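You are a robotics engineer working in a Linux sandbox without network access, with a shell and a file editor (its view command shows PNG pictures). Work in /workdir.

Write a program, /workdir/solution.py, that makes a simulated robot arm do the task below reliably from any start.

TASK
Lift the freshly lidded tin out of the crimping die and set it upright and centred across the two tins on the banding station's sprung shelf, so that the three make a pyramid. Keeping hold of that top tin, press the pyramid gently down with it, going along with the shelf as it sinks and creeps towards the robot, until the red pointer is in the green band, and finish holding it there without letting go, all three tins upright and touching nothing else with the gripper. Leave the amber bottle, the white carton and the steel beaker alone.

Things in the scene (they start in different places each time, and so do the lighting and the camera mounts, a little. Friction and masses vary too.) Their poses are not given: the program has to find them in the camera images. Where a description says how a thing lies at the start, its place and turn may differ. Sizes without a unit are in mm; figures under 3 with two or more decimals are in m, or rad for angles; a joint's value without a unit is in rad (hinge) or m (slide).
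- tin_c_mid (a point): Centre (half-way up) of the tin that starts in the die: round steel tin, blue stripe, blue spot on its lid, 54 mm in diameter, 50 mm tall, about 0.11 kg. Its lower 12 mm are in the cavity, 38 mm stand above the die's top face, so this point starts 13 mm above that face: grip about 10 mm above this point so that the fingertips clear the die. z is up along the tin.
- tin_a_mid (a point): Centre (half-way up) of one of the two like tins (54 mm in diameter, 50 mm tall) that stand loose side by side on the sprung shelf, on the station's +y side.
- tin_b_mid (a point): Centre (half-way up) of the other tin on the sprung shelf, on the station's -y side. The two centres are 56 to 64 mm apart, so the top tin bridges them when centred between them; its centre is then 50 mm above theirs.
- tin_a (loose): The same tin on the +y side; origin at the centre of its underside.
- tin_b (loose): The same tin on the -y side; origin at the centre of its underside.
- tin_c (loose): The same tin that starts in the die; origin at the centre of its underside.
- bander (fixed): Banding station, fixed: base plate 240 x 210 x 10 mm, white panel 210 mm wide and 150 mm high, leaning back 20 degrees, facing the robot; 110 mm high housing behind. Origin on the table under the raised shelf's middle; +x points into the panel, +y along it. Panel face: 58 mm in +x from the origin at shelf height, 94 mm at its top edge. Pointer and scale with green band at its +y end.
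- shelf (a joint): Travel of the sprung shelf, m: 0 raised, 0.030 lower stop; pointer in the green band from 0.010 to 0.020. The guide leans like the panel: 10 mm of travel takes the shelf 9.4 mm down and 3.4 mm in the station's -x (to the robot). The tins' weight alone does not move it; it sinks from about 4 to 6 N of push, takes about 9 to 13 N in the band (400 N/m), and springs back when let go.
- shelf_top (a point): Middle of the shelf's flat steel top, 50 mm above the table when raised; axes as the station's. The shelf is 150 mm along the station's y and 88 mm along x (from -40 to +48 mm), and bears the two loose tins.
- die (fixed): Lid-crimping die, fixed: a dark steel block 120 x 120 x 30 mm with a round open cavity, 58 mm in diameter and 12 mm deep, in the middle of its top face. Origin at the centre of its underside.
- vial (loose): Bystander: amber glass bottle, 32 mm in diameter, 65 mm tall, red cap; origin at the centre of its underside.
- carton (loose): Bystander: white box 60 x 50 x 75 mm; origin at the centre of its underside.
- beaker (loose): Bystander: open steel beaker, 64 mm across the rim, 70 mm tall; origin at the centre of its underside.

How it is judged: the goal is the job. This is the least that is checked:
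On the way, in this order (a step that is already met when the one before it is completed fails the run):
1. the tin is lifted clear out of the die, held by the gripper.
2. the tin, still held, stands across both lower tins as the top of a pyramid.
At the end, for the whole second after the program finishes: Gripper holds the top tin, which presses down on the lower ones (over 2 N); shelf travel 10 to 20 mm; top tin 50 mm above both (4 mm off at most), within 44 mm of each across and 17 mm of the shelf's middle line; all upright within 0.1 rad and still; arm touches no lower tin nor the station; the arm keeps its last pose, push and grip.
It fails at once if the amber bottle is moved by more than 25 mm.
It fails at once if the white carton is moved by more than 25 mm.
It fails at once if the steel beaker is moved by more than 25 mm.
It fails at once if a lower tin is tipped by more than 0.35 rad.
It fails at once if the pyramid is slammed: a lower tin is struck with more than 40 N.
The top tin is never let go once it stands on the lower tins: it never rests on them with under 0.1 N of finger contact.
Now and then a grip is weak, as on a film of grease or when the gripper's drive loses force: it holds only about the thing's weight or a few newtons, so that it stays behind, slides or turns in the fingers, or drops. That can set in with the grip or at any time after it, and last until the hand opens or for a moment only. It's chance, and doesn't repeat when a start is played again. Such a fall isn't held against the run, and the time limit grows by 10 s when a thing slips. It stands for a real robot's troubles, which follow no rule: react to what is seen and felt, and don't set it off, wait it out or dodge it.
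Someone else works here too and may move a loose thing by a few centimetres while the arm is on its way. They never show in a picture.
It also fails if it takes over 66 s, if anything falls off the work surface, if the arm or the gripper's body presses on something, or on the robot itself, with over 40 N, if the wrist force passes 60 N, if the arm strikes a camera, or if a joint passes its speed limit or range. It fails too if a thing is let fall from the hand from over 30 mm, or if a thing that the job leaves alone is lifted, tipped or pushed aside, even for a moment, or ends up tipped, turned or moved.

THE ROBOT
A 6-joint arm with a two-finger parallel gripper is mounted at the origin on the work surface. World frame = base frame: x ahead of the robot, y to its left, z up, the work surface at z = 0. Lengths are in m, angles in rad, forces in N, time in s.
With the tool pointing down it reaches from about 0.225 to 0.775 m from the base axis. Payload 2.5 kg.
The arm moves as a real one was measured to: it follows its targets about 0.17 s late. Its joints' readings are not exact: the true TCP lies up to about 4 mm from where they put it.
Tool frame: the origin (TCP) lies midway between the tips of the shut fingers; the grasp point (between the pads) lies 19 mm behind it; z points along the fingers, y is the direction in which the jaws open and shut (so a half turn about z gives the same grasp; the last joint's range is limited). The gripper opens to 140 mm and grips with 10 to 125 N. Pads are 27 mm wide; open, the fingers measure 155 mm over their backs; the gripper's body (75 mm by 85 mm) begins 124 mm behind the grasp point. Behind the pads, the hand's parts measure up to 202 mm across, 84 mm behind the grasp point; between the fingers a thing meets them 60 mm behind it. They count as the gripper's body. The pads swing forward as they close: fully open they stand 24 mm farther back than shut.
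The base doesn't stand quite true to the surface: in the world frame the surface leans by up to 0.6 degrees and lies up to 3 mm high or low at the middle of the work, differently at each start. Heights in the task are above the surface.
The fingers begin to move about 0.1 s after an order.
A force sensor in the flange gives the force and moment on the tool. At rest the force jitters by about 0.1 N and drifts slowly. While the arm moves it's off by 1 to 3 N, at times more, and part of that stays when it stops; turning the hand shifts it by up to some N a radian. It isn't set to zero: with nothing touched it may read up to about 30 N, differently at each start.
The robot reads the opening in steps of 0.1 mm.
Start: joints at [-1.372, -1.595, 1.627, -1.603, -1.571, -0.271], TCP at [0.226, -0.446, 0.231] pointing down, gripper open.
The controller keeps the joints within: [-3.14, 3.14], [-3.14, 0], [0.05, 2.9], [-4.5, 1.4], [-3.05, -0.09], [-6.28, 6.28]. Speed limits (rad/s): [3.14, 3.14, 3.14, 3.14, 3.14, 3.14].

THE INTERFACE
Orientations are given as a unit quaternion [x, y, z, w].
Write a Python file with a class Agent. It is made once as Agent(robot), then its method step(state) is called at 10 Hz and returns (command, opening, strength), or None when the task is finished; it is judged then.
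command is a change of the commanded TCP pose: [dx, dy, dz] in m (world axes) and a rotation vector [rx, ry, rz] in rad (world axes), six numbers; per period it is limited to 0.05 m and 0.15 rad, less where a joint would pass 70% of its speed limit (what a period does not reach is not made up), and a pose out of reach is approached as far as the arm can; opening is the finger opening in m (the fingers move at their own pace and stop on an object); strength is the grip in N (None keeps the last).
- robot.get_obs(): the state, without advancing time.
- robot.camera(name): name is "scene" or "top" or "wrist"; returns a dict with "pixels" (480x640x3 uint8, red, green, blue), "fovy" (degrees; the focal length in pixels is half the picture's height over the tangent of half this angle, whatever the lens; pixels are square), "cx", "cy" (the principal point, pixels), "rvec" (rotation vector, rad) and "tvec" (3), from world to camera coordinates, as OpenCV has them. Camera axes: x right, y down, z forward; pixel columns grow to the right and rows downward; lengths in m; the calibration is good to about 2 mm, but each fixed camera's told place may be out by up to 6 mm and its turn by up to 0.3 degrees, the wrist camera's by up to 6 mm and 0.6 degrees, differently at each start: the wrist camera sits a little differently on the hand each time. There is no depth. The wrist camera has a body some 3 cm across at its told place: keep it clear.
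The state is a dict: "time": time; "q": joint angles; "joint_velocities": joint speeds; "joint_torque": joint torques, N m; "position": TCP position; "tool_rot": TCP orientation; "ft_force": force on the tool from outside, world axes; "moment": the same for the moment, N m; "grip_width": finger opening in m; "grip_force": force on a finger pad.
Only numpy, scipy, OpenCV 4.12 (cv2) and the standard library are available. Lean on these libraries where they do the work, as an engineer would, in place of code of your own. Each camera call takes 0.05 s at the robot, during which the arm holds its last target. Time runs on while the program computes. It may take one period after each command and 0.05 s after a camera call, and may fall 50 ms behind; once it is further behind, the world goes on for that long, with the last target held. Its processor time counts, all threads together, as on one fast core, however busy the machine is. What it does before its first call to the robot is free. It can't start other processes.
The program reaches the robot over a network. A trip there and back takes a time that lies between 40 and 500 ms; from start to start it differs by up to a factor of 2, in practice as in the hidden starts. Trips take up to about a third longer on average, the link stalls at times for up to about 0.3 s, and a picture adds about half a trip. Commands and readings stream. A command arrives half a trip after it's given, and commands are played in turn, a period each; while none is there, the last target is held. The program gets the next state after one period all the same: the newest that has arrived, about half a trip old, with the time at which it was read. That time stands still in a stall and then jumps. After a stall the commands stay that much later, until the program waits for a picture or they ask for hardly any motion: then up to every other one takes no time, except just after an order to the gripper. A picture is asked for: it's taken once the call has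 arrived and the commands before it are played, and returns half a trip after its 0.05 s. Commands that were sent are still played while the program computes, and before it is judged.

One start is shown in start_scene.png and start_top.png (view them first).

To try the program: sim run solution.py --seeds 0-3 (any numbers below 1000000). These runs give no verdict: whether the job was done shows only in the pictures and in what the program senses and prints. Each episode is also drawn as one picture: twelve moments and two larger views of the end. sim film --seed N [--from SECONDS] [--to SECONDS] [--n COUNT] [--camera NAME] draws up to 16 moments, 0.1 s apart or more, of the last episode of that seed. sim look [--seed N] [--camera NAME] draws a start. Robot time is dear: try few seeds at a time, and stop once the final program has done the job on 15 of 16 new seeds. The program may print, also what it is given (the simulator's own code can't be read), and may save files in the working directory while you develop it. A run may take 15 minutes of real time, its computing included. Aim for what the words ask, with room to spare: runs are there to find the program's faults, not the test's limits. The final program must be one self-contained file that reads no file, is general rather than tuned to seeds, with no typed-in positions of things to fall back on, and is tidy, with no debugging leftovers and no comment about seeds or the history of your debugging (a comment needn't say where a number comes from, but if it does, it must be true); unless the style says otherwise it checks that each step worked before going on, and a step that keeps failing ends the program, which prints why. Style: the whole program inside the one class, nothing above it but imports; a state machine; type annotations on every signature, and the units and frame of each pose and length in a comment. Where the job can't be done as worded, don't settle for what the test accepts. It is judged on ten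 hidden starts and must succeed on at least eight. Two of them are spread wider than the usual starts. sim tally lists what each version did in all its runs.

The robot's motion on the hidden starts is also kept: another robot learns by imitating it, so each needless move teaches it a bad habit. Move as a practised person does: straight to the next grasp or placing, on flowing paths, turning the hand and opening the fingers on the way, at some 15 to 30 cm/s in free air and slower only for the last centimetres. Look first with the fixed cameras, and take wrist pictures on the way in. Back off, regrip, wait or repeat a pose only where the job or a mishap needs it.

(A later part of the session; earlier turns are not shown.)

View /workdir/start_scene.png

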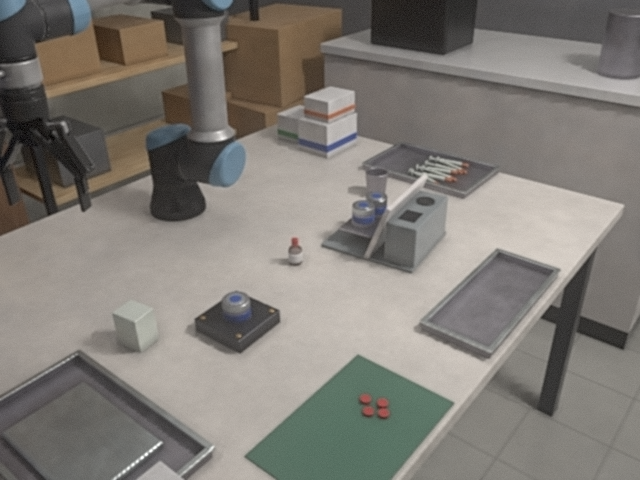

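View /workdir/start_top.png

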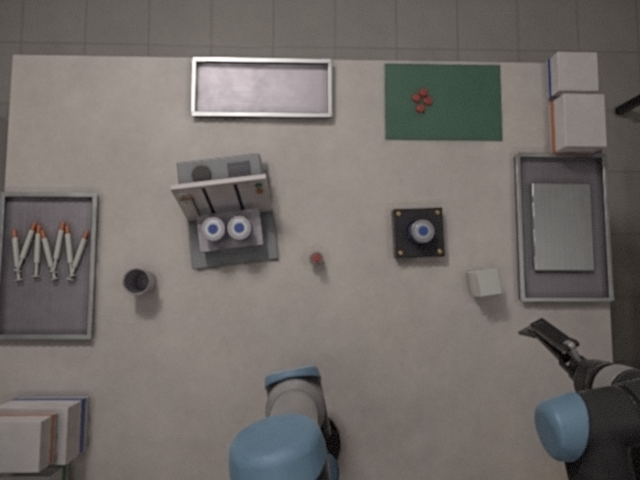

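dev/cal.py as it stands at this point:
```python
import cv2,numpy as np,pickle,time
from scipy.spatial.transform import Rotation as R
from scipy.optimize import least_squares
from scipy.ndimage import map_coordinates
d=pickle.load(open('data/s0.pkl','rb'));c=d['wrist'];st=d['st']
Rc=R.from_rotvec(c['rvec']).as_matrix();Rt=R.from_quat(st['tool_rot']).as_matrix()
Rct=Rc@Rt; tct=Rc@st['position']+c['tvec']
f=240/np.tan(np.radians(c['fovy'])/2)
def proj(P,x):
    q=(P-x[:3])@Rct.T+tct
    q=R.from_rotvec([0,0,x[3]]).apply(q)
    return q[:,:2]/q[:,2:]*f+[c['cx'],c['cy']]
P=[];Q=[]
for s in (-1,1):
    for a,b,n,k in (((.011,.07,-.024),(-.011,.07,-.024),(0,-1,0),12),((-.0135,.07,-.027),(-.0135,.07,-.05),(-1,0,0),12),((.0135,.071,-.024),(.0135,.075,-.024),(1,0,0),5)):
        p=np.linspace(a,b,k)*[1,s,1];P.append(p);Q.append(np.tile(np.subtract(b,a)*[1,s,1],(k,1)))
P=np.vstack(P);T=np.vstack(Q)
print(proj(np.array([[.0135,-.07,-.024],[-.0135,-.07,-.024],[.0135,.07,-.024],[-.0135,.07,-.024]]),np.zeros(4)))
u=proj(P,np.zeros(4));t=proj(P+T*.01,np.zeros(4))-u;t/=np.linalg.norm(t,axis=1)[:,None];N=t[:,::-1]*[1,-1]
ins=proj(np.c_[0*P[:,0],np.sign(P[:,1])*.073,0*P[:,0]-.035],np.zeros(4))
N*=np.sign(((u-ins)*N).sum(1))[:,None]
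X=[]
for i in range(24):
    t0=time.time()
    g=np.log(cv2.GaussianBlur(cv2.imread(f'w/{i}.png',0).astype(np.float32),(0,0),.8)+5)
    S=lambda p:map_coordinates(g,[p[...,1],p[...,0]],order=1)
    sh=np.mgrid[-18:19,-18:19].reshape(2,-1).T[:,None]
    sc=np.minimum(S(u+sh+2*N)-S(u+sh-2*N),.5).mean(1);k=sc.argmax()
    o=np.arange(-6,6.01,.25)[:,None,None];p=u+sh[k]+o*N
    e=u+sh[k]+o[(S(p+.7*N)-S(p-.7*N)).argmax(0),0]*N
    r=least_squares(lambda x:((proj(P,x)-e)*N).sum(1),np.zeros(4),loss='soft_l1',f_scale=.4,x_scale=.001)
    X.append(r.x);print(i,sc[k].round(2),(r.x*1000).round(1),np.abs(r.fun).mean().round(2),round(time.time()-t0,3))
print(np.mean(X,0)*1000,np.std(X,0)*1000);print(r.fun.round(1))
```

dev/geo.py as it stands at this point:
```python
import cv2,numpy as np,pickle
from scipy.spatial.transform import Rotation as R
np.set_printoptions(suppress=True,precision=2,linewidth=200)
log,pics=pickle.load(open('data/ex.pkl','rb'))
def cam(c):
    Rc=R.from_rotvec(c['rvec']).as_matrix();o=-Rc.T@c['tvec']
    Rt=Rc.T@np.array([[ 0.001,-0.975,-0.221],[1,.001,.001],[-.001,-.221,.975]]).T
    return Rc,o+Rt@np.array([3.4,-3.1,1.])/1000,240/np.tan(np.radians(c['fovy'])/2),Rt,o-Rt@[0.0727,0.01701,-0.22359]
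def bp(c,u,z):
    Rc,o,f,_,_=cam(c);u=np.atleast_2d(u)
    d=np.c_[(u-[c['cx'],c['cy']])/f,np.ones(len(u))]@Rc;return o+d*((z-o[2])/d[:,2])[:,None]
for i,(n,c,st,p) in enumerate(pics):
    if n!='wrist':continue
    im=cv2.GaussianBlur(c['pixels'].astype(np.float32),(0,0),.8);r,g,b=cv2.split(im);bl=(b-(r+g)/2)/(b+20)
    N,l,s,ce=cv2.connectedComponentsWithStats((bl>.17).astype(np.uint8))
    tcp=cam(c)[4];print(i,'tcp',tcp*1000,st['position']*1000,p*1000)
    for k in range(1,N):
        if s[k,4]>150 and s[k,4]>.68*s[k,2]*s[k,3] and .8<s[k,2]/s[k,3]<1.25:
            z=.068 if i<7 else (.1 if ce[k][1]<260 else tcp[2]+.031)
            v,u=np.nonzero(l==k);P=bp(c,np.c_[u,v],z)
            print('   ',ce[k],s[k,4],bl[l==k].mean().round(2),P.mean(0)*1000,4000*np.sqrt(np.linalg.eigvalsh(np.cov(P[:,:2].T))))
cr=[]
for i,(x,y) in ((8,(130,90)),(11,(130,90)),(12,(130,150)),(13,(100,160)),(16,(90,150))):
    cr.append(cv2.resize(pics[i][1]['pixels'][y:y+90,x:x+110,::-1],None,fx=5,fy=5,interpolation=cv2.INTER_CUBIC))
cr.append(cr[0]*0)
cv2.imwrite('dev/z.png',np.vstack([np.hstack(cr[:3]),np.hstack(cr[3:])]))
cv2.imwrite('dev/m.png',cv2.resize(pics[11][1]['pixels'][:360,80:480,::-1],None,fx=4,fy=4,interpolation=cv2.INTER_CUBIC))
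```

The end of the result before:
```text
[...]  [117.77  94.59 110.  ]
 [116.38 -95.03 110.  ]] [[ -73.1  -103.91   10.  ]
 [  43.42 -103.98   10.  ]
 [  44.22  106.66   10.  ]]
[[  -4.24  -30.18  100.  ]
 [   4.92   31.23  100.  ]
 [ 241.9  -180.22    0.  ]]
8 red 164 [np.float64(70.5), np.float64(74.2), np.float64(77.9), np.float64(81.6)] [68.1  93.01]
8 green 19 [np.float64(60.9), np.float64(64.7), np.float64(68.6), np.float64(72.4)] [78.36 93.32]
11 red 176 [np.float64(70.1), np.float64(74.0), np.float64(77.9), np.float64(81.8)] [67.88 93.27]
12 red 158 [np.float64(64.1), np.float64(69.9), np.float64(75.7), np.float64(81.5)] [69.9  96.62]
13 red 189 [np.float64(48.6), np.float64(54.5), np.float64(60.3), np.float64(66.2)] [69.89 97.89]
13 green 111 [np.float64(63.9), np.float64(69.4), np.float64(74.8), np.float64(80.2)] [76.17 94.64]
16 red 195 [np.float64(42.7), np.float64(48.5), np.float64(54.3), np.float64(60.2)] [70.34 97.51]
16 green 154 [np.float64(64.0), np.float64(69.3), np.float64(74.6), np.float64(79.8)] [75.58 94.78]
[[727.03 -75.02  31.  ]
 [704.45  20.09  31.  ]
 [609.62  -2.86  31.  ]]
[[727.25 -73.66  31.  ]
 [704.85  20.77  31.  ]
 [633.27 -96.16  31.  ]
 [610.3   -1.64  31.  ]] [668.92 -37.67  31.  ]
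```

```bash
cd /workdir; cat > solution.py <<'E'
from collections import deque
from dataclasses import dataclass
from itertools import combinations
from typing import Any, Callable

import cv2
import numpy as np
from scipy.ndimage import map_coordinates
from scipy.optimize import least_squares
from scipy.spatial.distance import cdist
from scipy.spatial.transform import Rotation


class Agent:
    """Stacks the tin from the die on the two shelf tins and presses the shelf into the band.

    State machine (each state is a method that hands over with `enter`):
        survey -> sight -> descend -> close -> carry -> press -> verify -> done
        tin lost:   search -> sight ...
        grip weak:  put_back -> release -> sight ...

    Lengths are in m, angles in rad, forces in N and times in s. Frames:
        world    the robot's base frame, z up
        tool     origin at the TCP, z along the fingers, y along the jaws
        station  origin on the table under the raised shelf, x into the panel, z up
    The tool always points down; a yaw is the heading of a frame's x axis about world z.
    """

    PERIOD = 0.1
    UP = np.array([0.0, 0.0, 1.0])  # unit vector, world

    # Sizes, m, in any frame.
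    TIN_HEIGHT = 0.050
    SPOT_DIAMETER = 0.0228
    CAVITY_DEPTH = 0.012
    SCREW_DIAGONAL = 0.137  # between opposite brass screws on the die
    OPENING = 0.090  # between the pads on the way to a tin
    HELD_WIDTHS = (0.046, 0.060)  # between the pads with a tin in them

    # Heights above the table, m, along world z.
    DIE_TOP = 0.030
    DIE_LID = 0.068
    SHELF_LID = 0.100
    CARRY_HEIGHT = 0.155  # TCP; the tin clears the bystanders and the shelf tins
    FLY_HEIGHT = 0.195  # TCP; the empty hand clears the panel

    # TCP offsets, m.
    GRIP_DEPTH = 0.029  # below the lid, along world z
    HOVER = 0.035  # above the lid, along world z, for the picture before a grasp
    STAND_BACK = 0.045  # along station -x, so that the held tin hides neither shelf tin

    # The station.
    LEAN = np.radians(20.0)
    GUIDE = np.array([np.sin(LEAN), 0.0, np.cos(LEAN)])  # unit vector up the panel, station
    NORMAL = np.array([-np.cos(LEAN), 0.0, np.sin(LEAN)])  # unit vector off the panel, station
    PANEL_FOOT = np.array([0.058, 0.0, 0.050])  # panel face at shelf height, m, station
    POINTER_STANDOFF = 0.005  # m, along NORMAL from the scale
    BAND_MIDDLE = 0.015  # shelf travel, m, down the guide

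    # Speeds in m/s, acceleration in m/s^2, turn rate in rad/s, forces in N.
    FREE_SPEED = 0.27
    NEAR_SPEED = 0.12
    PRESS_SPEED = 0.022
    ACCELERATION = 0.6
    TURN_RATE = 1.1
    GRIP = 60.0
    FIRM_GRIP = 110.0
    TOUCH = 3.0  # push that counts as contact
    BEARING = 5.5  # push that only a sound grip passes on
    BLOCKED = 22.0  # push at which any move stops

    MAX_TRIES = 4

    @dataclass
    class View:
        """A picture, and the camera and TCP poses at which it was taken."""

        pixels: np.ndarray
        focal: float  # pixels
        centre: np.ndarray  # principal point, pixels
        axes: np.ndarray  # rotation, camera to world
        origin: np.ndarray  # camera position, m, world
        tcp: np.ndarray | None = None  # m, world; wrist pictures only
        tool: np.ndarray | None = None  # rotation, tool to world; wrist pictures only

        def project(self, points: np.ndarray) -> np.ndarray:
            """Pixels of points (m, world)."""
            local = (points - self.origin) @ self.axes
            return local[..., :2] / local[..., 2:] * self.focal + self.centre

        def rays(self, pixels: np.ndarray) -> np.ndarray:
            """Lines of sight (world), scaled to fall by one unit of z."""
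            local = (pixels - self.centre) / self.focal
            rays = np.concatenate([local, np.ones_like(local[..., :1])], -1) @ self.axes.T
            return rays / -rays[..., 2:]

        def at_height(self, pixels: np.ndarray, height: float) -> np.ndarray:
            """Points (m, world) seen at these pixels on the plane z = height (m, world)."""
            return self.origin + self.rays(pixels) * (self.origin[2] - height)

    @dataclass
    class Spot:
        """The blue spot on a lid."""

        pixel: np.ndarray
        position: np.ndarray  # m, world, ranged by its size; good in wrist pictures only
        stretch: float  # length towards the camera over width; 1 for a level lid

    def __init__(self, robot: Any) -> None:
        self.robot = robot
        self.state: dict[str, Any] = robot.get_obs()
        self.phase: Callable[[], None] | None = self.survey
        self.entered = 0.0  # time at which the present state began
        self.tries: dict[str, int] = {}

        heading = Rotation.from_quat(self.state["tool_rot"]).apply([1.0, 0.0, 0.0])
        # Commanded TCP pose and those to come: x, y, z (m) and yaw (rad), world.
        self.target = np.append(self.state["position"], np.arctan2(heading[1], heading[0]))
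        self.path: deque[np.ndarray] = deque()
        self.opening = self.OPENING  # m, between the pads
        self.strength = self.GRIP
        self.forces: deque[np.ndarray] = deque(maxlen=4)  # latest readings, N, world
        self.tare = np.zeros(3)  # reading with nothing touched, N, world

        self.mount_axes = np.eye(3)  # wrist camera as told: rotation, camera to tool
        self.mount_origin = np.zeros(3)  # wrist camera as told: position, m, tool
        self.mount_error = np.zeros(4)  # true less told: position (m, tool) and roll (rad)

        self.station = np.zeros(3)  # origin, m, world
        self.station_axes = np.eye(3)  # rotation, station to world
        self.row = np.zeros(3)  # midway between the shelf tins' lids, m, world
        self.row_yaw = 0.0  # tool yaw that lines the jaws up with them, rad, world
        self.seat: np.ndarray | None = None  # lid of a tin centred in the die, m, world
        self.lid = np.zeros(3)  # lid of the tin to fetch, m, world
        self.held = np.zeros(3)  # lid of the tin in the hand, m, tool

        self.contact = np.zeros(3)  # TCP as the tin meets the raised pair, m, world
        self.touched = False
        self.bearing = False
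        self.free_height = 0.0  # TCP height at the last reading without contact, m, world

    def step(self, state: dict[str, Any]) -> tuple[np.ndarray, float, float] | None:
        """Runs the present state and plays the next pose of the path."""
        self.state = state
        self.forces.append(np.array(state["ft_force"]))
        self.phase()
        if self.phase is None:
            return None
        change = np.zeros(4)
        if self.path:
            change = self.path.popleft() - self.target
            self.target = self.target + change
        return np.insert(change, 3, [0.0, 0.0]), self.opening, self.strength

    # ------------------------------------------------------------------ states

    def survey(self) -> None:
        """Finds the tins and the station from above, and calibrates the wrist camera."""
        view = self.look("top")
        spots = self.find_spots(view)
        lids = [view.at_height(spot.pixel, self.SHELF_LID) for spot in spots]  # m, world
        pair = self.find_pair(lids)
        others = [] if pair is None else [s for i, s in enumerate(spots) if i not in pair]
        others = [s for s in others if self.reachable(view.at_height(s.pixel, self.DIE_LID))]
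        if not others:
            self.retry("the top camera does not show the three tins")
            return
        if not self.calibrate_wrist():
            self.retry("the wrist camera does not show the fingertips")
            return
        self.set_row(lids[pair[0]], lids[pair[1]])
        self.locate_station(view)
        in_die = min(others, key=self.surround_brightness(view))
        self.reach_for(view.at_height(in_die.pixel, self.DIE_LID))

    def sight(self) -> None:
        """Ends the reach with a wrist picture of the tin and starts the descent."""
        if self.path:
            return
        view = self.look("wrist")
        lid = self.loose_lid(view)
        if lid is None:
            if self.retry("the tin is not where it was expected"):
                self.enter(self.search)
            return
        if np.linalg.norm(lid[:2] - self.target[:2]) > 0.05:
            if self.retry("the tin keeps moving away"):
                self.reach_for(lid)
            return
        self.lid = lid
        if self.seat is None:
            self.seat = self.find_seat(view)
        grasp = lid - self.GRIP_DEPTH * self.UP  # TCP, m, world
        over = np.append(grasp[:2], min(self.target[2], lid[2] + 0.012))  # TCP, m, world
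        self.move([over, grasp], self.target[3], self.NEAR_SPEED)
        self.tare = np.mean(self.forces, 0)
        self.enter(self.descend)

    def descend(self) -> None:
        """Lowers the open fingers around the tin."""
        if self.blocked():
            self.back_off()
        elif not self.path and self.lag() < 0.020:
            self.opening, self.strength = 0.0, self.GRIP
            self.enter(self.close)

    def close(self) -> None:
        """Starts the carry once the pads are felt to bear on the tin."""
        if self.holding() and self.grip_sound():
            self.held = np.array([0.0, 0.0, -self.GRIP_DEPTH])
            self.carry_to_station()
        elif self.state["grip_width"] < self.HELD_WIDTHS[0] or self.elapsed() > 1.5:
            if self.retry("the fingers get no grip on the tin"):
                self.opening = self.OPENING
                self.enter(self.release)

    def carry(self) -> None:
        """Ends the carry with a wrist picture of all three tins and starts the placing."""
        if not self.holding():
            self.lose()
            return
        if self.path:
            return
        view = self.look("wrist")
        spots = self.find_spots(view)
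        if not self.measure_held(view, spots, 0.004) or not self.grip_sound():
            self.regrip()
            return
        lids = [spot.position for spot in spots if self.on_shelf(spot.position)]  # m, world
        pair = self.find_pair(lids)
        if pair is None:
            if self.retry("no two tins that can be bridged are seen on the shelf"):
                back = self.target[:3] - 0.025 * self.station_axes[:, 0]  # TCP, m, world
                self.move([back], self.target[3], self.NEAR_SPEED)
            return
        self.set_row(lids[pair[0]], lids[pair[1]])
        self.contact = self.row + self.TIN_HEIGHT * self.UP - self.held_offset(self.row_yaw)
        entry = self.contact + 0.007 * self.UP  # TCP, m, world
        self.move([entry + 0.012 * self.UP, entry], self.row_yaw, self.NEAR_SPEED, self.PRESS_SPEED)
        self.touched = self.bearing = False
        self.enter(self.press)

    def press(self) -> None:
        """Lowers the tin until contact is felt, then follows the guide into the band."""
        if not self.holding():
            self.lose()
            return
        if self.blocked(self.touched):
            self.path.clear()
            self.enter(self.verify)
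            return
        self.feel_contact()
        if self.path:
            return
        travel = self.travel(self.target[2])  # m, down the guide
        goal = self.BAND_MIDDLE  # m, down the guide
        if not self.bearing:
            # Should the tin slide in the pads, the fingertips must stop short of the pair.
            goal = min(goal, self.fingertip_gap() - 0.006)
        if abs(goal - travel) > 1e-4:
            stride = self.PRESS_SPEED * self.PERIOD  # m, along the guide
            travel += np.clip(goal - travel, -stride, stride)
            point = self.contact - travel * (self.station_axes @ self.GUIDE)  # TCP, m, world
            if travel < 0.0:
                point[:2] = self.contact[:2]
            self.path.append(np.append(point, self.target[3]))
        elif self.at_rest():
            self.enter(self.verify)

    def verify(self) -> None:
        """Finishes if pointer, push and grip agree; otherwise presses on or regrips."""
        if not self.holding():
            self.lose()
            return
        view = self.look("wrist")
        before = self.held
        upright = self.measure_held(view, self.find_spots(view), 0.020)
        slide = before[2] - self.held[2]  # m, up the fingers
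        travel = self.read_pointer(view)  # m, down the guide
        if travel is None:
            travel = self.travel(view.tcp[2] + slide) if self.touched else 0.0
        push = self.push()
        sound = upright and self.grip_sound() and self.fingertip_gap() > 0.003
        if sound and abs(travel - self.BAND_MIDDLE) < 0.0025 and self.BEARING < push < self.BLOCKED:
            print(f"Done: shelf travel {travel * 1000:.1f} mm, push {push:.1f} N.")
            self.phase = None
        elif not sound or self.fingertip_gap() < 0.009 or self.strength == self.FIRM_GRIP:
            self.regrip()
        elif self.retry("the pointer does not settle in the green band"):
            if slide > 0.002:
                self.strength = self.FIRM_GRIP
            self.contact = view.tcp + travel * (self.station_axes @ self.GUIDE)
            self.touched = self.bearing = push > self.BEARING
            self.enter(self.press)

    def put_back(self) -> None:
        """Sets the tin down in the die, where the hand may open for a fresh grip."""
        if not self.holding():
            self.lose()
            return
        low = self.state["position"][2] < self.seat[2] + 0.030
        if not low:
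            self.tare = np.mean(self.forces, 0)
        if (low and self.push() > self.BEARING) or self.at_rest():
            self.halt()
            self.lid = self.seat
            self.opening = self.OPENING
            self.enter(self.release)

    def release(self) -> None:
        """Waits for the fingers to open, then takes a new look at the tin."""
        if self.state["grip_width"] > self.OPENING - 0.005:
            self.enter(self.sight)
        elif self.elapsed() > 3.0:
            self.give_up("the fingers do not open")

    def search(self) -> None:
        """Looks for the lost tin, moving the arm out of the view if no camera shows it."""
        if self.path:
            return
        lid = self.loose_lid(self.look("wrist"))  # m, world
        for name in ("top", "scene"):
            if lid is None:
                lid = self.loose_lid(self.look(name))
        if lid is not None:
            self.reach_for(lid)
        elif self.retry("the tin is not seen standing upright within reach"):
            bearing = np.arctan2(self.target[1], self.target[0])  # rad, world
            bearing -= np.copysign(0.35, bearing)
            above = np.append(self.target[:2], self.FLY_HEIGHT)  # TCP, m, world
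            aside = np.array([0.33 * np.cos(bearing), 0.33 * np.sin(bearing), self.FLY_HEIGHT])
            self.move([above, aside], self.target[3], self.FREE_SPEED)

    # ------------------------------------------------------------- transitions

    def enter(self, phase: Callable[[], None]) -> None:
        self.phase = phase
        self.entered = self.state["time"]

    def give_up(self, reason: str) -> None:
        print(f"Stopped: {reason}.")
        self.phase = None

    def retry(self, trouble: str) -> bool:
        """Counts a failure; ends the program and returns False if it keeps happening."""
        self.tries[trouble] = self.tries.get(trouble, 0) + 1
        if self.tries[trouble] >= self.MAX_TRIES:
            self.give_up(trouble)
            return False
        print(f"Trying again: {trouble}.")
        return True

    def reach_for(self, lid: np.ndarray) -> None:
        """Heads for the look over a lid (m, world), turning and opening on the way."""
        self.lid = lid
        self.opening = self.OPENING
        start = self.target[:3]  # TCP, m, world
        hover = lid + self.HOVER * self.UP  # TCP, m, world
        crossing = self.panel_clearance([start, hover]) < 0.09
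        height = self.FLY_HEIGHT if crossing else max(hover[2], 0.125)  # TCP, m, world
        points = [np.append(hover[:2], height + 0.02), hover]
        if start[2] < height and np.linalg.norm(hover[:2] - start[:2]) > 0.03:
            points.insert(0, np.append(start[:2], height + 0.02))
        self.move(points, self.grasp_yaw(lid), self.FREE_SPEED)
        self.enter(self.sight)

    def carry_to_station(self) -> None:
        """Lifts the tin and swings it round to the look in front of the shelf tins."""
        above = np.append(self.target[:2], self.CARRY_HEIGHT)  # TCP, m, world
        front = self.row - self.STAND_BACK * self.station_axes[:, 0]  # TCP, m, world
        front[2] = self.CARRY_HEIGHT
        self.move([above, *self.detour(above, front), front], self.row_yaw, self.FREE_SPEED)
        self.enter(self.carry)

    def regrip(self) -> None:
        """Takes a badly held tin back to the die; it must not be let go on the pair."""
        if not self.retry("the tin slips in the fingers"):
            return
        self.strength = self.FIRM_GRIP
        yaw = self.grasp_yaw(self.seat)
        seated = self.seat - self.held_offset(yaw)  # TCP, m, world
        die_top = self.seat[2] - self.TIN_HEIGHT + self.CAVITY_DEPTH  # m, world
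        seated[2] = max(seated[2], die_top + 0.003)
        here, there = (np.append(p[:2], self.CARRY_HEIGHT) for p in (self.target, seated))
        points = [here, *self.detour(there, here)[::-1], there, seated + 0.020 * self.UP]
        self.move(points, yaw, self.FREE_SPEED, self.PRESS_SPEED)
        self.move([seated], yaw, self.PRESS_SPEED, extend=True)
        self.enter(self.put_back)

    def lose(self) -> None:
        """Stops and opens the empty hand."""
        if self.retry("the tin leaves the fingers"):
            self.lid = np.array(self.state["position"])
            self.halt()
            self.opening = self.OPENING
            self.enter(self.search)

    def back_off(self) -> None:
        """Rises from whatever stopped the fingers, for another look."""
        if self.retry("the fingers are blocked on the way down"):
            self.move([self.lid + self.HOVER * self.UP], self.target[3], self.NEAR_SPEED)
            self.enter(self.sight)

    # ----------------------------------------------------------------- feeling

    def elapsed(self) -> float:
        return self.state["time"] - self.entered

    def lag(self) -> float:
        """Distance (m, world) from the reported TCP to the commanded one."""
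        return float(np.linalg.norm(self.state["position"] - self.target[:3]))

    def at_rest(self) -> bool:
        still = np.abs(self.state["joint_velocities"]).max() < 0.01
        return not self.path and still and self.lag() < 0.003

    def holding(self) -> bool:
        return self.HELD_WIDTHS[0] < self.state["grip_width"] < self.HELD_WIDTHS[1]

    def grip_sound(self) -> bool:
        return self.state["grip_force"] > 0.5 * self.GRIP

    def push(self) -> float:
        """Upward force on the tool, N, world."""
        return float(self.state["ft_force"][2] - self.tare[2])

    def blocked(self, loaded: bool = False) -> bool:
        limit = self.BLOCKED if loaded else 0.7 * self.BLOCKED
        return np.linalg.norm(self.state["ft_force"] - self.tare) > limit

    def feel_contact(self) -> None:
        """Takes the height of contact from the step in force as the shelf's preload is met."""
        height = self.state["position"][2]  # TCP, m, world
        if not self.touched:
            if height > self.contact[2] + 0.007:
                self.tare = np.mean(self.forces, 0)
            if self.push() < self.TOUCH or height > self.contact[2] + 0.007:
                self.free_height = height
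                return
            self.touched = True
            felt = (height + self.free_height) / 2  # TCP, m, world
            self.contact[2] = np.clip(felt, self.contact[2] - 0.004, self.contact[2] + 0.004)
        self.bearing = self.push() > self.BEARING

    def travel(self, height: float) -> float:
        """Shelf travel (m, down the guide) with the TCP at this height (m, world)."""
        return (self.contact[2] - height) / self.GUIDE[2]

    def fingertip_gap(self) -> float:
        """Height of the TCP above the held tin's underside, m, along world z."""
        return self.TIN_HEIGHT + self.held[2]

    def held_offset(self, yaw: float) -> np.ndarray:
        """Held lid less TCP (m, world) with the tool at this yaw (rad, world)."""
        return self.turn(yaw) @ (self.held * [1.0, -1.0, -1.0])

    # ------------------------------------------------------------------ moving

    @staticmethod
    def turn(yaw: float) -> np.ndarray:
        """Rotation by a yaw (rad) about world z."""
        return Rotation.from_euler("z", yaw).as_matrix()

    @staticmethod
    def reachable(point: np.ndarray) -> bool:
        """Whether the downward tool reaches a point (m, world) ahead of the robot."""
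        return point[0] > 0.1 and 0.23 < np.hypot(point[0], point[1]) < 0.79

    def to_station(self, points: np.ndarray) -> np.ndarray:
        """Points (m, world) in the station frame."""
        return (points - self.station) @ self.station_axes

    def from_station(self, points: np.ndarray) -> np.ndarray:
        """Points (m, station) in the world frame."""
        return points @ self.station_axes.T + self.station

    def move(self, points: list[np.ndarray], yaw: float, speed: float,
             end_speed: float = 0.0, extend: bool = False) -> None:
        """Plans a path through TCP points (m, world), with rounded corners, to a yaw (rad, world).

        With `extend` it is added to the present path, at full speed from its start.
        """
        if not extend:
            self.path.clear()
        start = self.path[-1] if self.path else self.target  # m and rad, world
        corners = [start[:3]]
        for point in points:
            if np.linalg.norm(point - corners[-1]) > 2e-4:
                corners.append(point)
        if len(corners) < 2:
            return
        curve = self.round_corners(corners)  # m, world
        along = np.append(0.0, np.cumsum(np.linalg.norm(np.diff(curve, axis=0), axis=1)))
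        s = np.linspace(0.0, along[-1], 120)  # m, along the path
        curve = np.column_stack([np.interp(s, along, axis) for axis in curve.T])
        # The turn is spread over the path, and is over before the final descent.
        spread = np.cumsum(np.linalg.norm(np.gradient(curve[:, :2], axis=0), axis=1) + 1e-6)
        yaws = start[3] + (yaw - start[3]) * (spread - spread[0]) / (spread[-1] - spread[0])

        bend = np.linalg.norm(np.gradient(np.gradient(curve, s, axis=0), s, axis=0), axis=1)
        limits = np.minimum(speed, np.sqrt(2.0 * self.ACCELERATION / (bend + 1e-6)))
        limits = np.minimum(limits, self.TURN_RATE / (np.abs(np.gradient(yaws, s)) + 1e-6))
        limits[0], limits[-1] = speed if extend else 0.0, end_speed
        speeds = np.sqrt(limits**2 + 2.0 * self.ACCELERATION * np.abs(s[:, None] - s)).min(axis=1)
        times = np.append(0.0, np.cumsum(2.0 * np.diff(s) / (speeds[1:] + speeds[:-1])))
        ticks = np.linspace(0.0, times[-1], int(np.ceil(times[-1] / self.PERIOD)) + 1)[1:]
        self.path.extend(np.column_stack([np.interp(ticks, times, v) for v in (*curve.T, yaws)]))

    @staticmethod
    def round_corners(corners: list[np.ndarray]) -> np.ndarray:
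        """Points (m, world) along a polyline (m, world) with its corners blended."""
        blend = 0.07  # m, along each leg at most
        t = np.linspace(0.0, 1.0, 40)[:, None]
        pieces = [corners[0]]
        for before, corner, after in zip(corners, corners[1:], corners[2:]):
            ends = []
            for other in (before, after):
                share = 0.8 if other is corners[0] or other is corners[-1] else 0.5
                leg = other - corner
                ends.append(corner + leg * min(share, blend / np.linalg.norm(leg)))
            pieces.append((1 - t) ** 2 * ends[0] + 2 * t * (1 - t) * corner + t**2 * ends[1])
        return np.vstack([*pieces, corners[-1]])

    def halt(self) -> None:
        """Cuts the path short, slowing down along it."""
        poses = np.array([self.target, *self.path])  # m and rad, world
        self.path.clear()
        if len(poses) > 2 and np.linalg.norm(poses[1, :3] - poses[0, :3]) > 0.005:
            for tick in (0.65, 1.0, 1.1):
                self.path.append(np.array([np.interp(tick, range(len(v)), v) for v in poses.T]))

    def panel_clearance(self, points: list[np.ndarray]) -> float:
        """Least level distance (m) from a polyline (m, world) to the panel's top edge."""
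        line = np.vstack([np.linspace(a, b, 40) for a, b in zip(points, points[1:])])
        edge = np.linspace([0.098, -0.105], [0.098, 0.105], 22)  # m, station
        return float(cdist(self.to_station(line)[:, :2], edge).min())

    def detour(self, outside: np.ndarray, front: np.ndarray) -> list[np.ndarray]:
        """Corners (m, world) that lead round the panel to a point in front of it (m, world)."""
        side = np.copysign(0.19, self.to_station(outside)[1])  # m, station y
        corners = self.from_station(np.array([[0.19, side, outside[2]], [0.01, side, outside[2]]]))
        for route in ([], [corners[1]]):
            if self.panel_clearance([outside, *route, front]) > 0.07:
                return route
        return list(corners)

    def grasp_yaw(self, lid: np.ndarray) -> float:
        """Yaw (rad, world) near the placing one at which the hand fits round a lid (m, world)."""
        boxes = [  # opposite corners of the station's top faces, m, station
            ([0.090, -0.105, 0.155], [0.105, 0.105, 0.155]),  # panel's top edge
            ([0.060, -0.105, 0.100], [0.090, 0.105, 0.100]),  # panel's face
            ([0.105, -0.095, 0.115], [0.170, 0.095, 0.115]),  # housing
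            ([-0.040, -0.075, 0.050], [0.060, 0.075, 0.050]),  # shelf
            ([-0.030, -0.060, 0.100], [0.030, 0.060, 0.100]),  # shelf tins
        ]
        grids = [np.mgrid[a[0]:b[0]:7j, a[1]:b[1]:19j, a[2]:b[2]:1j] for a, b in boxes]
        points = self.from_station(np.vstack([grid.reshape(3, -1).T for grid in grids]))
        points = points - (lid - self.GRIP_DEPTH * self.UP)  # m, world axes, from the TCP
        points = points[points[:, 2] > -0.005]
        # Half sizes of the open hand along tool x and y (m): at the linkage, and at the pads.
        halves = np.where(points[:, 2:] > 0.050, [0.038, 0.090], [0.014, 0.058])
        turns = np.radians(np.arange(-90.0, 91.0, 10.0))
        costs = 0.005 * np.abs(turns)
        for i, turn in enumerate(turns):
            outside = np.abs(points @ self.turn(self.row_yaw + turn))[:, :2] - halves
            costs[i] -= outside.max(axis=1).min(initial=0.025)
        return self.row_yaw + turns[costs.argmin()]

    # ------------------------------------------------------------------ seeing

    def look(self, name: str) -> View:
        """Takes a picture; the wrist camera's pose is corrected by its calibration."""
        shot = self.robot.camera(name)
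        axes = Rotation.from_rotvec(shot["rvec"]).as_matrix().T
        focal = shot["pixels"].shape[0] / 2 / np.tan(np.radians(shot["fovy"]) / 2)
        centre = np.array([shot["cx"], shot["cy"]])
        view = self.View(shot["pixels"], focal, centre, axes, -axes @ shot["tvec"])
        if name == "wrist":
            view.tool = axes @ self.mount_axes.T
            view.tcp = view.origin - view.tool @ self.mount_origin
            view.origin = view.origin + view.tool @ self.mount_error[:3]
            view.axes = axes @ self.turn(self.mount_error[3])
        return view

    @staticmethod
    def sample(image: np.ndarray, pixels: np.ndarray) -> np.ndarray:
        return map_coordinates(image, [pixels[..., 1], pixels[..., 0]], order=1, mode="nearest")

    @staticmethod
    def channels(view: View) -> tuple[np.ndarray, ...]:
        """Lightly smoothed red, green and blue."""
        return cv2.split(cv2.GaussianBlur(view.pixels.astype(np.float32), (0, 0), 0.7))

    def calibrate_wrist(self) -> bool:
        """Fits the wrist camera's mount to the outline of the fully open fingertips."""
        self.mount_error = np.zeros(4)
        view = self.look("wrist")
        tool = Rotation.from_quat(self.state["tool_rot"]).as_matrix()
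        self.mount_axes = tool.T @ view.axes
        self.mount_origin = (view.origin - self.state["position"]) @ tool

        def project(points: np.ndarray, error: np.ndarray) -> np.ndarray:
            """Pixels of points (m, tool) for a given mount error (m, tool, and rad)."""
            axes, origin = self.mount_axes @ self.turn(error[3]), self.mount_origin + error[:3]
            return self.View(view.pixels, view.focal, view.centre, axes, origin).project(points)

        edges = np.array([  # the ends of three edges of the +y pad, and the way out, m, tool
            [[0.0100, 0.070, -0.024], [-0.0100, 0.070, -0.024], [0.0, -0.001, 0.0]],
            [[-0.0127, 0.070, -0.027], [-0.0127, 0.070, -0.050], [-0.001, 0.0, 0.0]],
            [[0.0127, 0.071, -0.024], [0.0127, 0.075, -0.024], [0.001, 0.0, 0.0]],
        ])
        edges = np.concatenate([edges, edges * [1.0, -1.0, 1.0]])
        points = np.linspace(edges[:, 0], edges[:, 1], 10)  # m, tool
        told = project(points, self.mount_error)
        normals = (told[-1] - told[0])[:, ::-1] * [1.0, -1.0]
        outward = project(points[0] + edges[:, 2], self.mount_error) - told[0]
        normals *= np.sign((normals * outward).sum(1, keepdims=True))
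        normals /= np.linalg.norm(normals, axis=1, keepdims=True)

        grey = self.channels(view)[1]

        def contrast(pixels: np.ndarray, reach: float) -> np.ndarray:
            step = reach * normals
            return self.sample(grey, pixels + step) - self.sample(grey, pixels - step)

        shifts = np.mgrid[-18:19, -18:19].reshape(2, -1).T[:, None, None]
        rough = told + shifts[contrast(told + shifts, 3.0).mean((1, 2)).argmax()]
        offsets = np.arange(-6.0, 6.1, 0.2)
        steps = contrast(rough + offsets[:, None, None, None] * normals, 0.7)
        seen = rough + offsets[steps.argmax(0)][..., None] * normals

        def misfit(error: np.ndarray) -> np.ndarray:
            return ((project(points, error) - seen) * normals).sum(-1).ravel()

        fit = least_squares(misfit, self.mount_error, loss="soft_l1", f_scale=0.4, x_scale=0.001)
        self.mount_error = fit.x
        return np.median(np.abs(fit.fun)) < 1.0 and np.abs(fit.x[:3]).max() < 0.014

    def find_spots(self, view: View) -> list[Spot]:
        """Finds blue ellipses that are ringed by bare steel."""
        red, green, blue = self.channels(view)
        blueness = (blue - (red + green) / 2) / (blue + 20.0)
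        blueness -= np.median(blueness[::8, ::8])
        angles = np.linspace(0.0, 2 * np.pi, 72, endpoint=False)
        circle = np.column_stack([np.cos(angles), np.sin(angles)])
        scales = np.linspace(0.6, 1.5, 91)
        spots = []
        for level in (0.20, 0.14, 0.09):
            mask = (blueness > level).astype(np.uint8)
            for contour in cv2.findContours(mask, cv2.RETR_EXTERNAL, cv2.CHAIN_APPROX_NONE)[0]:
                if not 10 <= len(contour) <= 220:
                    continue
                middle, sizes, angle = cv2.fitEllipse(contour)
                fill = cv2.contourArea(contour) / (np.pi / 4 * sizes[0] * sizes[1] + 1e-6)
                known = any(np.linalg.norm(s.pixel - middle) < sizes[1] / 2 for s in spots)
                if known or not 0.85 < fill < 1.15 or sizes[0] < 0.35 * sizes[1]:
                    continue
                spokes = circle * np.add(sizes, 1.0) / 2 @ self.turn(np.radians(angle))[:2, :2].T
                fan = middle + scales[:, None, None] * spokes
                profile = self.sample(red, fan)
                if np.mean(profile[-1] > 1.15 * profile[0]) < 0.85:
                    continue
                slope = np.maximum(np.gradient(profile, axis=0), 0.0) ** 4 + 1e-12
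                rim = middle + (scales @ slope / slope.sum(0))[:, None] * spokes
                spot = self.range_spot(view, rim)
                if spot is not None:
                    spots.append(spot)
        return spots

    def range_spot(self, view: View, rim: np.ndarray) -> Spot | None:
        """Places a spot from the pixels of its rim; None if it can't be one on a lid."""
        outline = view.rays(rim)[:, :2]  # m, world axes, on the plane 1 m under the camera
        middle, sizes, angle = cv2.fitEllipse((outline * 1000.0).astype(np.float32))
        ray = np.append(np.divide(middle, 1000.0), -1.0)
        toward = np.arctan2(ray[1], ray[0]) - np.radians(angle)
        length = np.hypot(sizes[0] * np.cos(toward), sizes[1] * np.sin(toward)) / 1000.0
        width = np.hypot(sizes[0] * np.sin(toward), sizes[1] * np.cos(toward)) / 1000.0
        position = view.origin + ray * self.SPOT_DIAMETER / width  # m, world
        diameter = width * (view.origin[2] - self.DIE_LID)  # m, were it at that height
        if sizes[0] < 0.6 * sizes[1] or not 0.014 < diameter < 0.045:
            return None
        return self.Spot(view.project(position), position, length / width)

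    def surround_brightness(self, view: View) -> Callable[[Spot], float]:
        """A key that ranks first the spot with the dark die around it."""
        angles = np.linspace(0.0, 2 * np.pi, 24)
        ring = 0.048 * np.column_stack([np.cos(angles), np.sin(angles), 0.0 * angles])  # m, world

        def brightness(spot: Agent.Spot) -> float:
            top = np.append(view.at_height(spot.pixel, self.DIE_LID)[:2], self.DIE_TOP)  # m, world
            return float(np.median(self.sample(view.pixels[..., 1], view.project(top + ring))))

        return brightness

    @staticmethod
    def find_pair(lids: list[np.ndarray]) -> tuple[int, int] | None:
        """Indices of two lids (m, world) that stand near enough for a tin to bridge them."""
        for i, j in combinations(range(len(lids)), 2):
            if 0.045 < np.linalg.norm(lids[i][:2] - lids[j][:2]) < 0.088:
                return i, j
        return None

    def set_row(self, first: np.ndarray, second: np.ndarray) -> None:
        """Notes the middle and the heading of the two shelf lids (m, world)."""
        self.row = (first + second) / 2
        leftward = (first - second) * np.sign(first[1] - second[1])
        self.row_yaw = np.arctan2(-leftward[0], leftward[1])

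    def locate_station(self, view: View) -> None:
        """Fits the panel's two dark slots and its back edge, starting from the shelf tins."""
        rise = self.PANEL_FOOT + np.linspace(0.025, 0.095, 6)[:, None] * self.GUIDE  # m, station
        slots = np.vstack([rise + [0.0, y, 0.0] for y in (-0.036, 0.036)])  # m, station
        edge = np.linspace([0.100, -0.085, 0.149], [0.100, 0.085, 0.149], 12)  # m, station
        beside, behind = np.array([0.0, 0.010, 0.0]), np.array([0.009, 0.0, 0.0])  # m, station
        marks = np.stack([slots - beside, slots + beside, edge, slots, slots, edge + behind])
        shifts = np.mgrid[-0.014:0.014:15j, -0.014:0.014:15j, 0:0:1j].reshape(3, -1).T  # m, world
        origins = np.append(self.row[:2], 0.0) + shifts  # m, world
        grey = self.channels(view)[1]
        best = -np.inf
        for yaw in self.row_yaw + np.radians(np.arange(-18.0, 18.1, 1.5)):
            axes = self.turn(yaw)
            seen = self.sample(grey, view.project(marks @ axes.T + origins[:, None, None]))
            scores = (seen[:, :3] - seen[:, 3:]).sum((1, 2))
            if scores.max() > best:
                best, self.station, self.station_axes = scores.max(), origins[scores.argmax()], axes

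    def on_shelf(self, lid: np.ndarray) -> bool:
        """Whether a lid (m, world) belongs to a tin on the shelf."""
        offset = self.to_station(lid) - self.SHELF_LID * self.UP  # m, station
        return bool(np.all(np.abs(offset) < [0.055, 0.085, 0.022]))

    def loose_lid(self, view: View) -> np.ndarray | None:
        """Lid (m, world) of the tin that is not on the shelf, if the picture shows it."""
        lids = []
        for spot in self.find_spots(view):
            if view.tcp is not None:
                lid, shelved = spot.position, self.on_shelf(spot.position)
            else:
                lid = view.at_height(spot.pixel, self.DIE_LID)
                shelved = self.on_shelf(view.at_height(spot.pixel, self.SHELF_LID))
            if not shelved and self.reachable(lid) and 0.035 < lid[2] < 0.175:
                lids.append(lid)
        return lids[cdist(lids, [self.lid]).argmin()] if lids else None

    def find_seat(self, view: View) -> np.ndarray:
        """Lid (m, world) of a tin centred in the die: midway between opposite screws."""
        red, green, blue = self.channels(view)
        brass = ((red - blue > 0.25 * red + 10.0) & (green > 0.7 * red)).astype(np.uint8)
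        _, _, stats, middles = cv2.connectedComponentsWithStats(brass)
        die_top = self.lid[2] - self.TIN_HEIGHT + self.CAVITY_DEPTH  # m, world
        screws = view.at_height(middles[1:][stats[1:, cv2.CC_STAT_AREA] > 50], die_top)
        for first, second in combinations(screws, 2):
            middle = (first + second) / 2  # m, world
            opposite = abs(np.linalg.norm(first - second) - self.SCREW_DIAGONAL) < 0.004
            if opposite and np.linalg.norm(middle[:2] - self.lid[:2]) < 0.003:
                return np.append(middle[:2], self.lid[2])
        return self.lid

    def measure_held(self, view: View, spots: list[Spot], max_slide: float) -> bool:
        """Updates where the tin sits in the hand.

        True if it is upright, central, and has slid less than max_slide (m, tool z).
        """
        for spot in spots:
            lid = (spot.position - view.tcp) @ view.tool  # m, tool
            if np.linalg.norm(lid - self.held) < 0.035:
                slide = abs(lid[2] - self.held[2])  # m, tool z
                self.held = lid
                return slide < max_slide and abs(lid[0]) < 0.005 and abs(spot.stretch - 1.0) < 0.03
        return False

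    def read_pointer(self, view: View) -> float | None:
        """Shelf travel (m, down the guide) read off the scale; None if the band is hidden."""
        red, green, blue = self.channels(view)
        origin = self.to_station(view.origin) - self.PANEL_FOOT  # m, station axes
        masks = (green - np.maximum(red, blue) > 0.10 * (green + 20.0),
                 red - np.maximum(green, blue) > 0.22 * (red + 20.0))
        marks = []  # band, then pointer: m, up the guide
        for mask, standoff in zip(masks, (0.0, self.POINTER_STANDOFF)):
            rays = view.rays(np.argwhere(mask)[:, ::-1]) @ self.station_axes
            hits = origin + rays * ((standoff - origin @ self.NORMAL) / (rays @ self.NORMAL))[:, None]
            rise = hits @ self.GUIDE
            on_scale = (np.abs(hits[:, 1] - 0.085) < 0.030) & (np.abs(rise - 0.060) < 0.060)
            if on_scale.sum() < 60:
                return None
            marks.append(rise[on_scale].mean())
        return self.BAND_MIDDLE + marks[0] - marks[1]
E
cat > dev/off.py <<'E'
import sys;sys.path.insert(0,'/workdir')
import cv2,numpy as np,pickle,time
from solution import Agent
np.set_printoptions(suppress=True,precision=2,linewidth=200)
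d=pickle.load(open('data/s0.pkl','rb'))
class Rb:
    def __init__(s):s.c=dict(d)
    def get_obs(s):return d['st']
    def camera(s,n):return s.c[n]
E
cat > dev/t1.py <<'E'
exec(open('dev/off.py').read())
X=[]
for i in range(24):
    r=Rb();r.c['wrist']=dict(d['wrist'],pixels=cv2.imread(f'w/{i}.png')[...,::-1].copy());a=Agent(r);ok=a.calibrate_wrist();X.append(a.mount_error*1000);print(i,ok,X[-1])
print(np.mean(X,0),np.std(X,0))
cr=[]
for i in range(2,14):
    r=Rb();im=cv2.imread(f't/{i}.png');r.c['top']=dict(d['top'],pixels=im[...,::-1].copy());a=Agent(r);t=time.process_time();a.step(d['st']);t=time.process_time()-t
    v=a.look('top');print(i,round(t,3),len(a.find_spots(v)),a.lid,a.to_station(a.row)*1000,np.degrees([a.row_yaw,np.arctan2(a.station_axes[1,0],a.station_axes[0,0]),a.path[-1][3]]),len(a.path))
    c=v.project(a.station+[.03,0,.08]).astype(int);z=cv2.resize(im[c[1]-70:c[1]+70,c[0]-70:c[0]+70],None,fx=3,fy=3,interpolation=cv2.INTER_CUBIC)
    for P in ([[.094,-.105,.149],[.094,.105,.149],[.044,.105,.01],[.044,-.105,.01]],[[-.04,-.075,.05],[-.04,.075,.05],[.048,.075,.05],[.048,-.075,.05]]):
        cv2.polylines(z,[((v.project(a.from_station(np.array(P)))-c+70)*3+1).astype(np.int32)],True,(0,0,255))
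    cr.append(z)
cv2.imwrite('dev/m.png',np.vstack([np.hstack(cr[i*4:i*4+4]) for i in range(3)]))
r=Rb();a=Agent(r);a.step(d['st']);print(a.station,a.station_axes[0])
log,pics=pickle.load(open('data/ex.pkl','rb'))
for i,(n,c,st,p) in enumerate(pics):
    r.c[n]=c;v=a.look(n);t=time.process_time();S=a.find_spots(v);t=time.process_time()-t
    print(i,n,round(t,3),a.read_pointer(v) if n=='wrist' else '')
    for s in S:print('    ',s.pixel,s.position*1000,round(s.stretch,3),((s.position-v.tcp)@v.tool*1000) if n=='wrist' else '')
E
python3 dev/t1.py
```

View /workdir/dev/m.png

```text
0 True [ 4.01 -2.94  2.48  9.25]
1 True [3.05 2.46 1.8  6.  ]
2 True [ 4.9  -3.29  0.07 -2.95]
3 True [ 0.43 -1.78  3.82  3.81]
4 True [-0.58 -1.68 -3.55  7.97]
5 True [-3.66 -3.43 -1.61 -2.36]
6 True [ 1.27 -3.26  5.38  5.8 ]
7 True [ 1.2  -0.35  2.32  7.42]
8 True [ 2.3  -0.28  2.22 -4.01]
9 True [ 0.39 -4.38  1.92  2.72]
10 True [ 3.92  2.43 -1.8   6.76]
11 True [ 5.37 -4.25 -1.51 -1.14]
12 True [-0.92 -1.05  4.87  1.24]
13 True [ 0.43 -5.5   3.74 -1.29]
14 True [ 3.   -3.02  2.11  3.49]
15 True [0.52 3.85 4.89 2.08]
16 True [ 4.24 -1.15  3.81 -1.14]
17 True [-2.55 -1.27  4.52 -4.14]
18 True [ 4.23 -2.7   4.96 -2.2 ]
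19 True [ 1.85  1.17  0.91 -3.86]
20 True [ 0.9  -1.68  3.6   5.1 ]
21 True [-1.14 -2.65  2.18  1.06]
22 True [ 2.48 -2.79 -1.24  6.14]
23 True [ 2.36 -3.02  6.23 -0.85]
[ 1.58 -1.69  2.17  1.87] [2.29 2.26 2.57 4.15]
2 0.066 3 [ 0.58 -0.08  0.07] [  2.49  -1.33 100.  ] [-15.38 -16.88 -15.38] 24
3 0.066 3 [0.6  0.09 0.07] [  0.   0. 100.] [5.38 0.88 5.38] 31
4 0.077 3 [ 0.58 -0.23  0.07] [  4.42  -0.68 100.  ] [-13.3 -17.8 -13.3] 21
5 0.088 3 [0.54 0.13 0.07] [  5.95   0.79 100.  ] [-7.55 -7.55 -7.55] 30
6 0.094 3 [ 0.67 -0.08  0.07] [  4.22  -1.49 100.  ] [ 3.37 -7.13  3.37] 27
7 0.085 3 [0.45 0.28 0.07] [  0.   0. 100.] [-11.38 -11.38 -11.38] 33
8 0.093 3 [ 0.56 -0.13  0.07] [ -0.23  -1.99 100.  ] [5.14 6.64 5.14] 22
9 0.09 3 [0.5  0.1  0.07] [  4.31   1.18 100.  ] [14.24 11.24 14.24] 28
10 0.087 3 [ 0.6  -0.14  0.07] [  6.88  -2.16 100.  ] [-16.27 -16.27 -16.27] 23
11 0.089 3 [ 0.43 -0.07  0.07] [  2.48  -1.36 100.  ] [-19.34 -16.34 -19.34] 21
12 0.084 3 [0.43 0.26 0.07] [  2.37  -1.54 100.  ] [-17.91 -11.91 -17.91] 32
13 0.088 3 [0.55 0.11 0.07] [  5.71   2.72 100.  ] [-14.5  -7.  -14.5] 29
[0.5 0.2 0. ] [0.95 0.31 0.  ]
0 top 0.014 
     [236.4  236.18] [489.1  181.03  44.4 ] 1.015 
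     [212.19 224.9 ] [519.88 245.26  16.54] 1.006 
     [330.17 155.78] [692.72 -46.25   6.23] 1.016 
1 wrist 0.008 None
2 wrist 0.007 None
     [305.25 245.99] [673.19 -42.09  84.42] 0.992 [ -4.7   -1.17 115.56]
3 wrist 0.008 None
     [302.16 271.42] [673.17 -42.96  81.21] 0.995 [-4.48 -0.09 31.07]
4 wrist 0.008 None
     [301.53 276.26] [673.05 -43.01  80.27] 1.0 [-4.57  0.01 19.74]
5 wrist 0.01 None
     [297.99 293.97] [672.83 -43.68  78.56] 0.997 [  5.66   1.39 -41.36]
6 wrist 0.008 None
     [297.06 293.83] [673.35 -43.34  78.8 ] 0.993 [  5.79   0.88 -41.48]
7 wrist 0.008 None
     [297.03 293.84] [673.57 -43.41 200.6 ] 0.995 [  5.94   0.89 -41.86]
8 wrist 0.009 None
     [297.05 293.85] [461.94 211.77 211.43] 0.996 [  5.77   0.87 -41.46]
     [267.05 214.79] [502.18 226.41 111.28] 1.005 [ 35.82 -29.66  58.67]
     [338.94 214.04] [477.08 172.73 113.32] 0.998 [36.26 29.6  56.64]
9 top 0.015 
     [236.43 236.21] [488.86 180.67  46.21] 1.014 
     [212.25 224.76] [526.6  257.07 -38.96] 1.06 
10 scene 0.013 
11 wrist 0.013 None
     [297.07 293.83] [470.32 211.35 196.28] 0.994 [  5.79   0.89 -41.48]
     [268.74 226.79] [502.53 226.11 111.49] 1.003 [ 28.55 -26.33  43.3 ]
     [344.02 225.95] [477.52 172.56 113.1 ] 1.0 [29.02 32.77 41.71]
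12 wrist 0.008 None
     [297.09 293.81] [501.72 196.38 177.58] 0.992 [  5.7    0.88 -41.23]
13 wrist 0.01 0.017389244932358397
     [297.11 293.77] [497.82 198.33 147.21] 0.992 [  5.78   0.9  -41.36]
14 top 0.013 
15 scene 0.012 
16 wrist 0.01 0.024238680684394154
     [297.11 293.76] [495.96 199.22 141.37] 0.992 [  5.77   0.9  -41.32]
```

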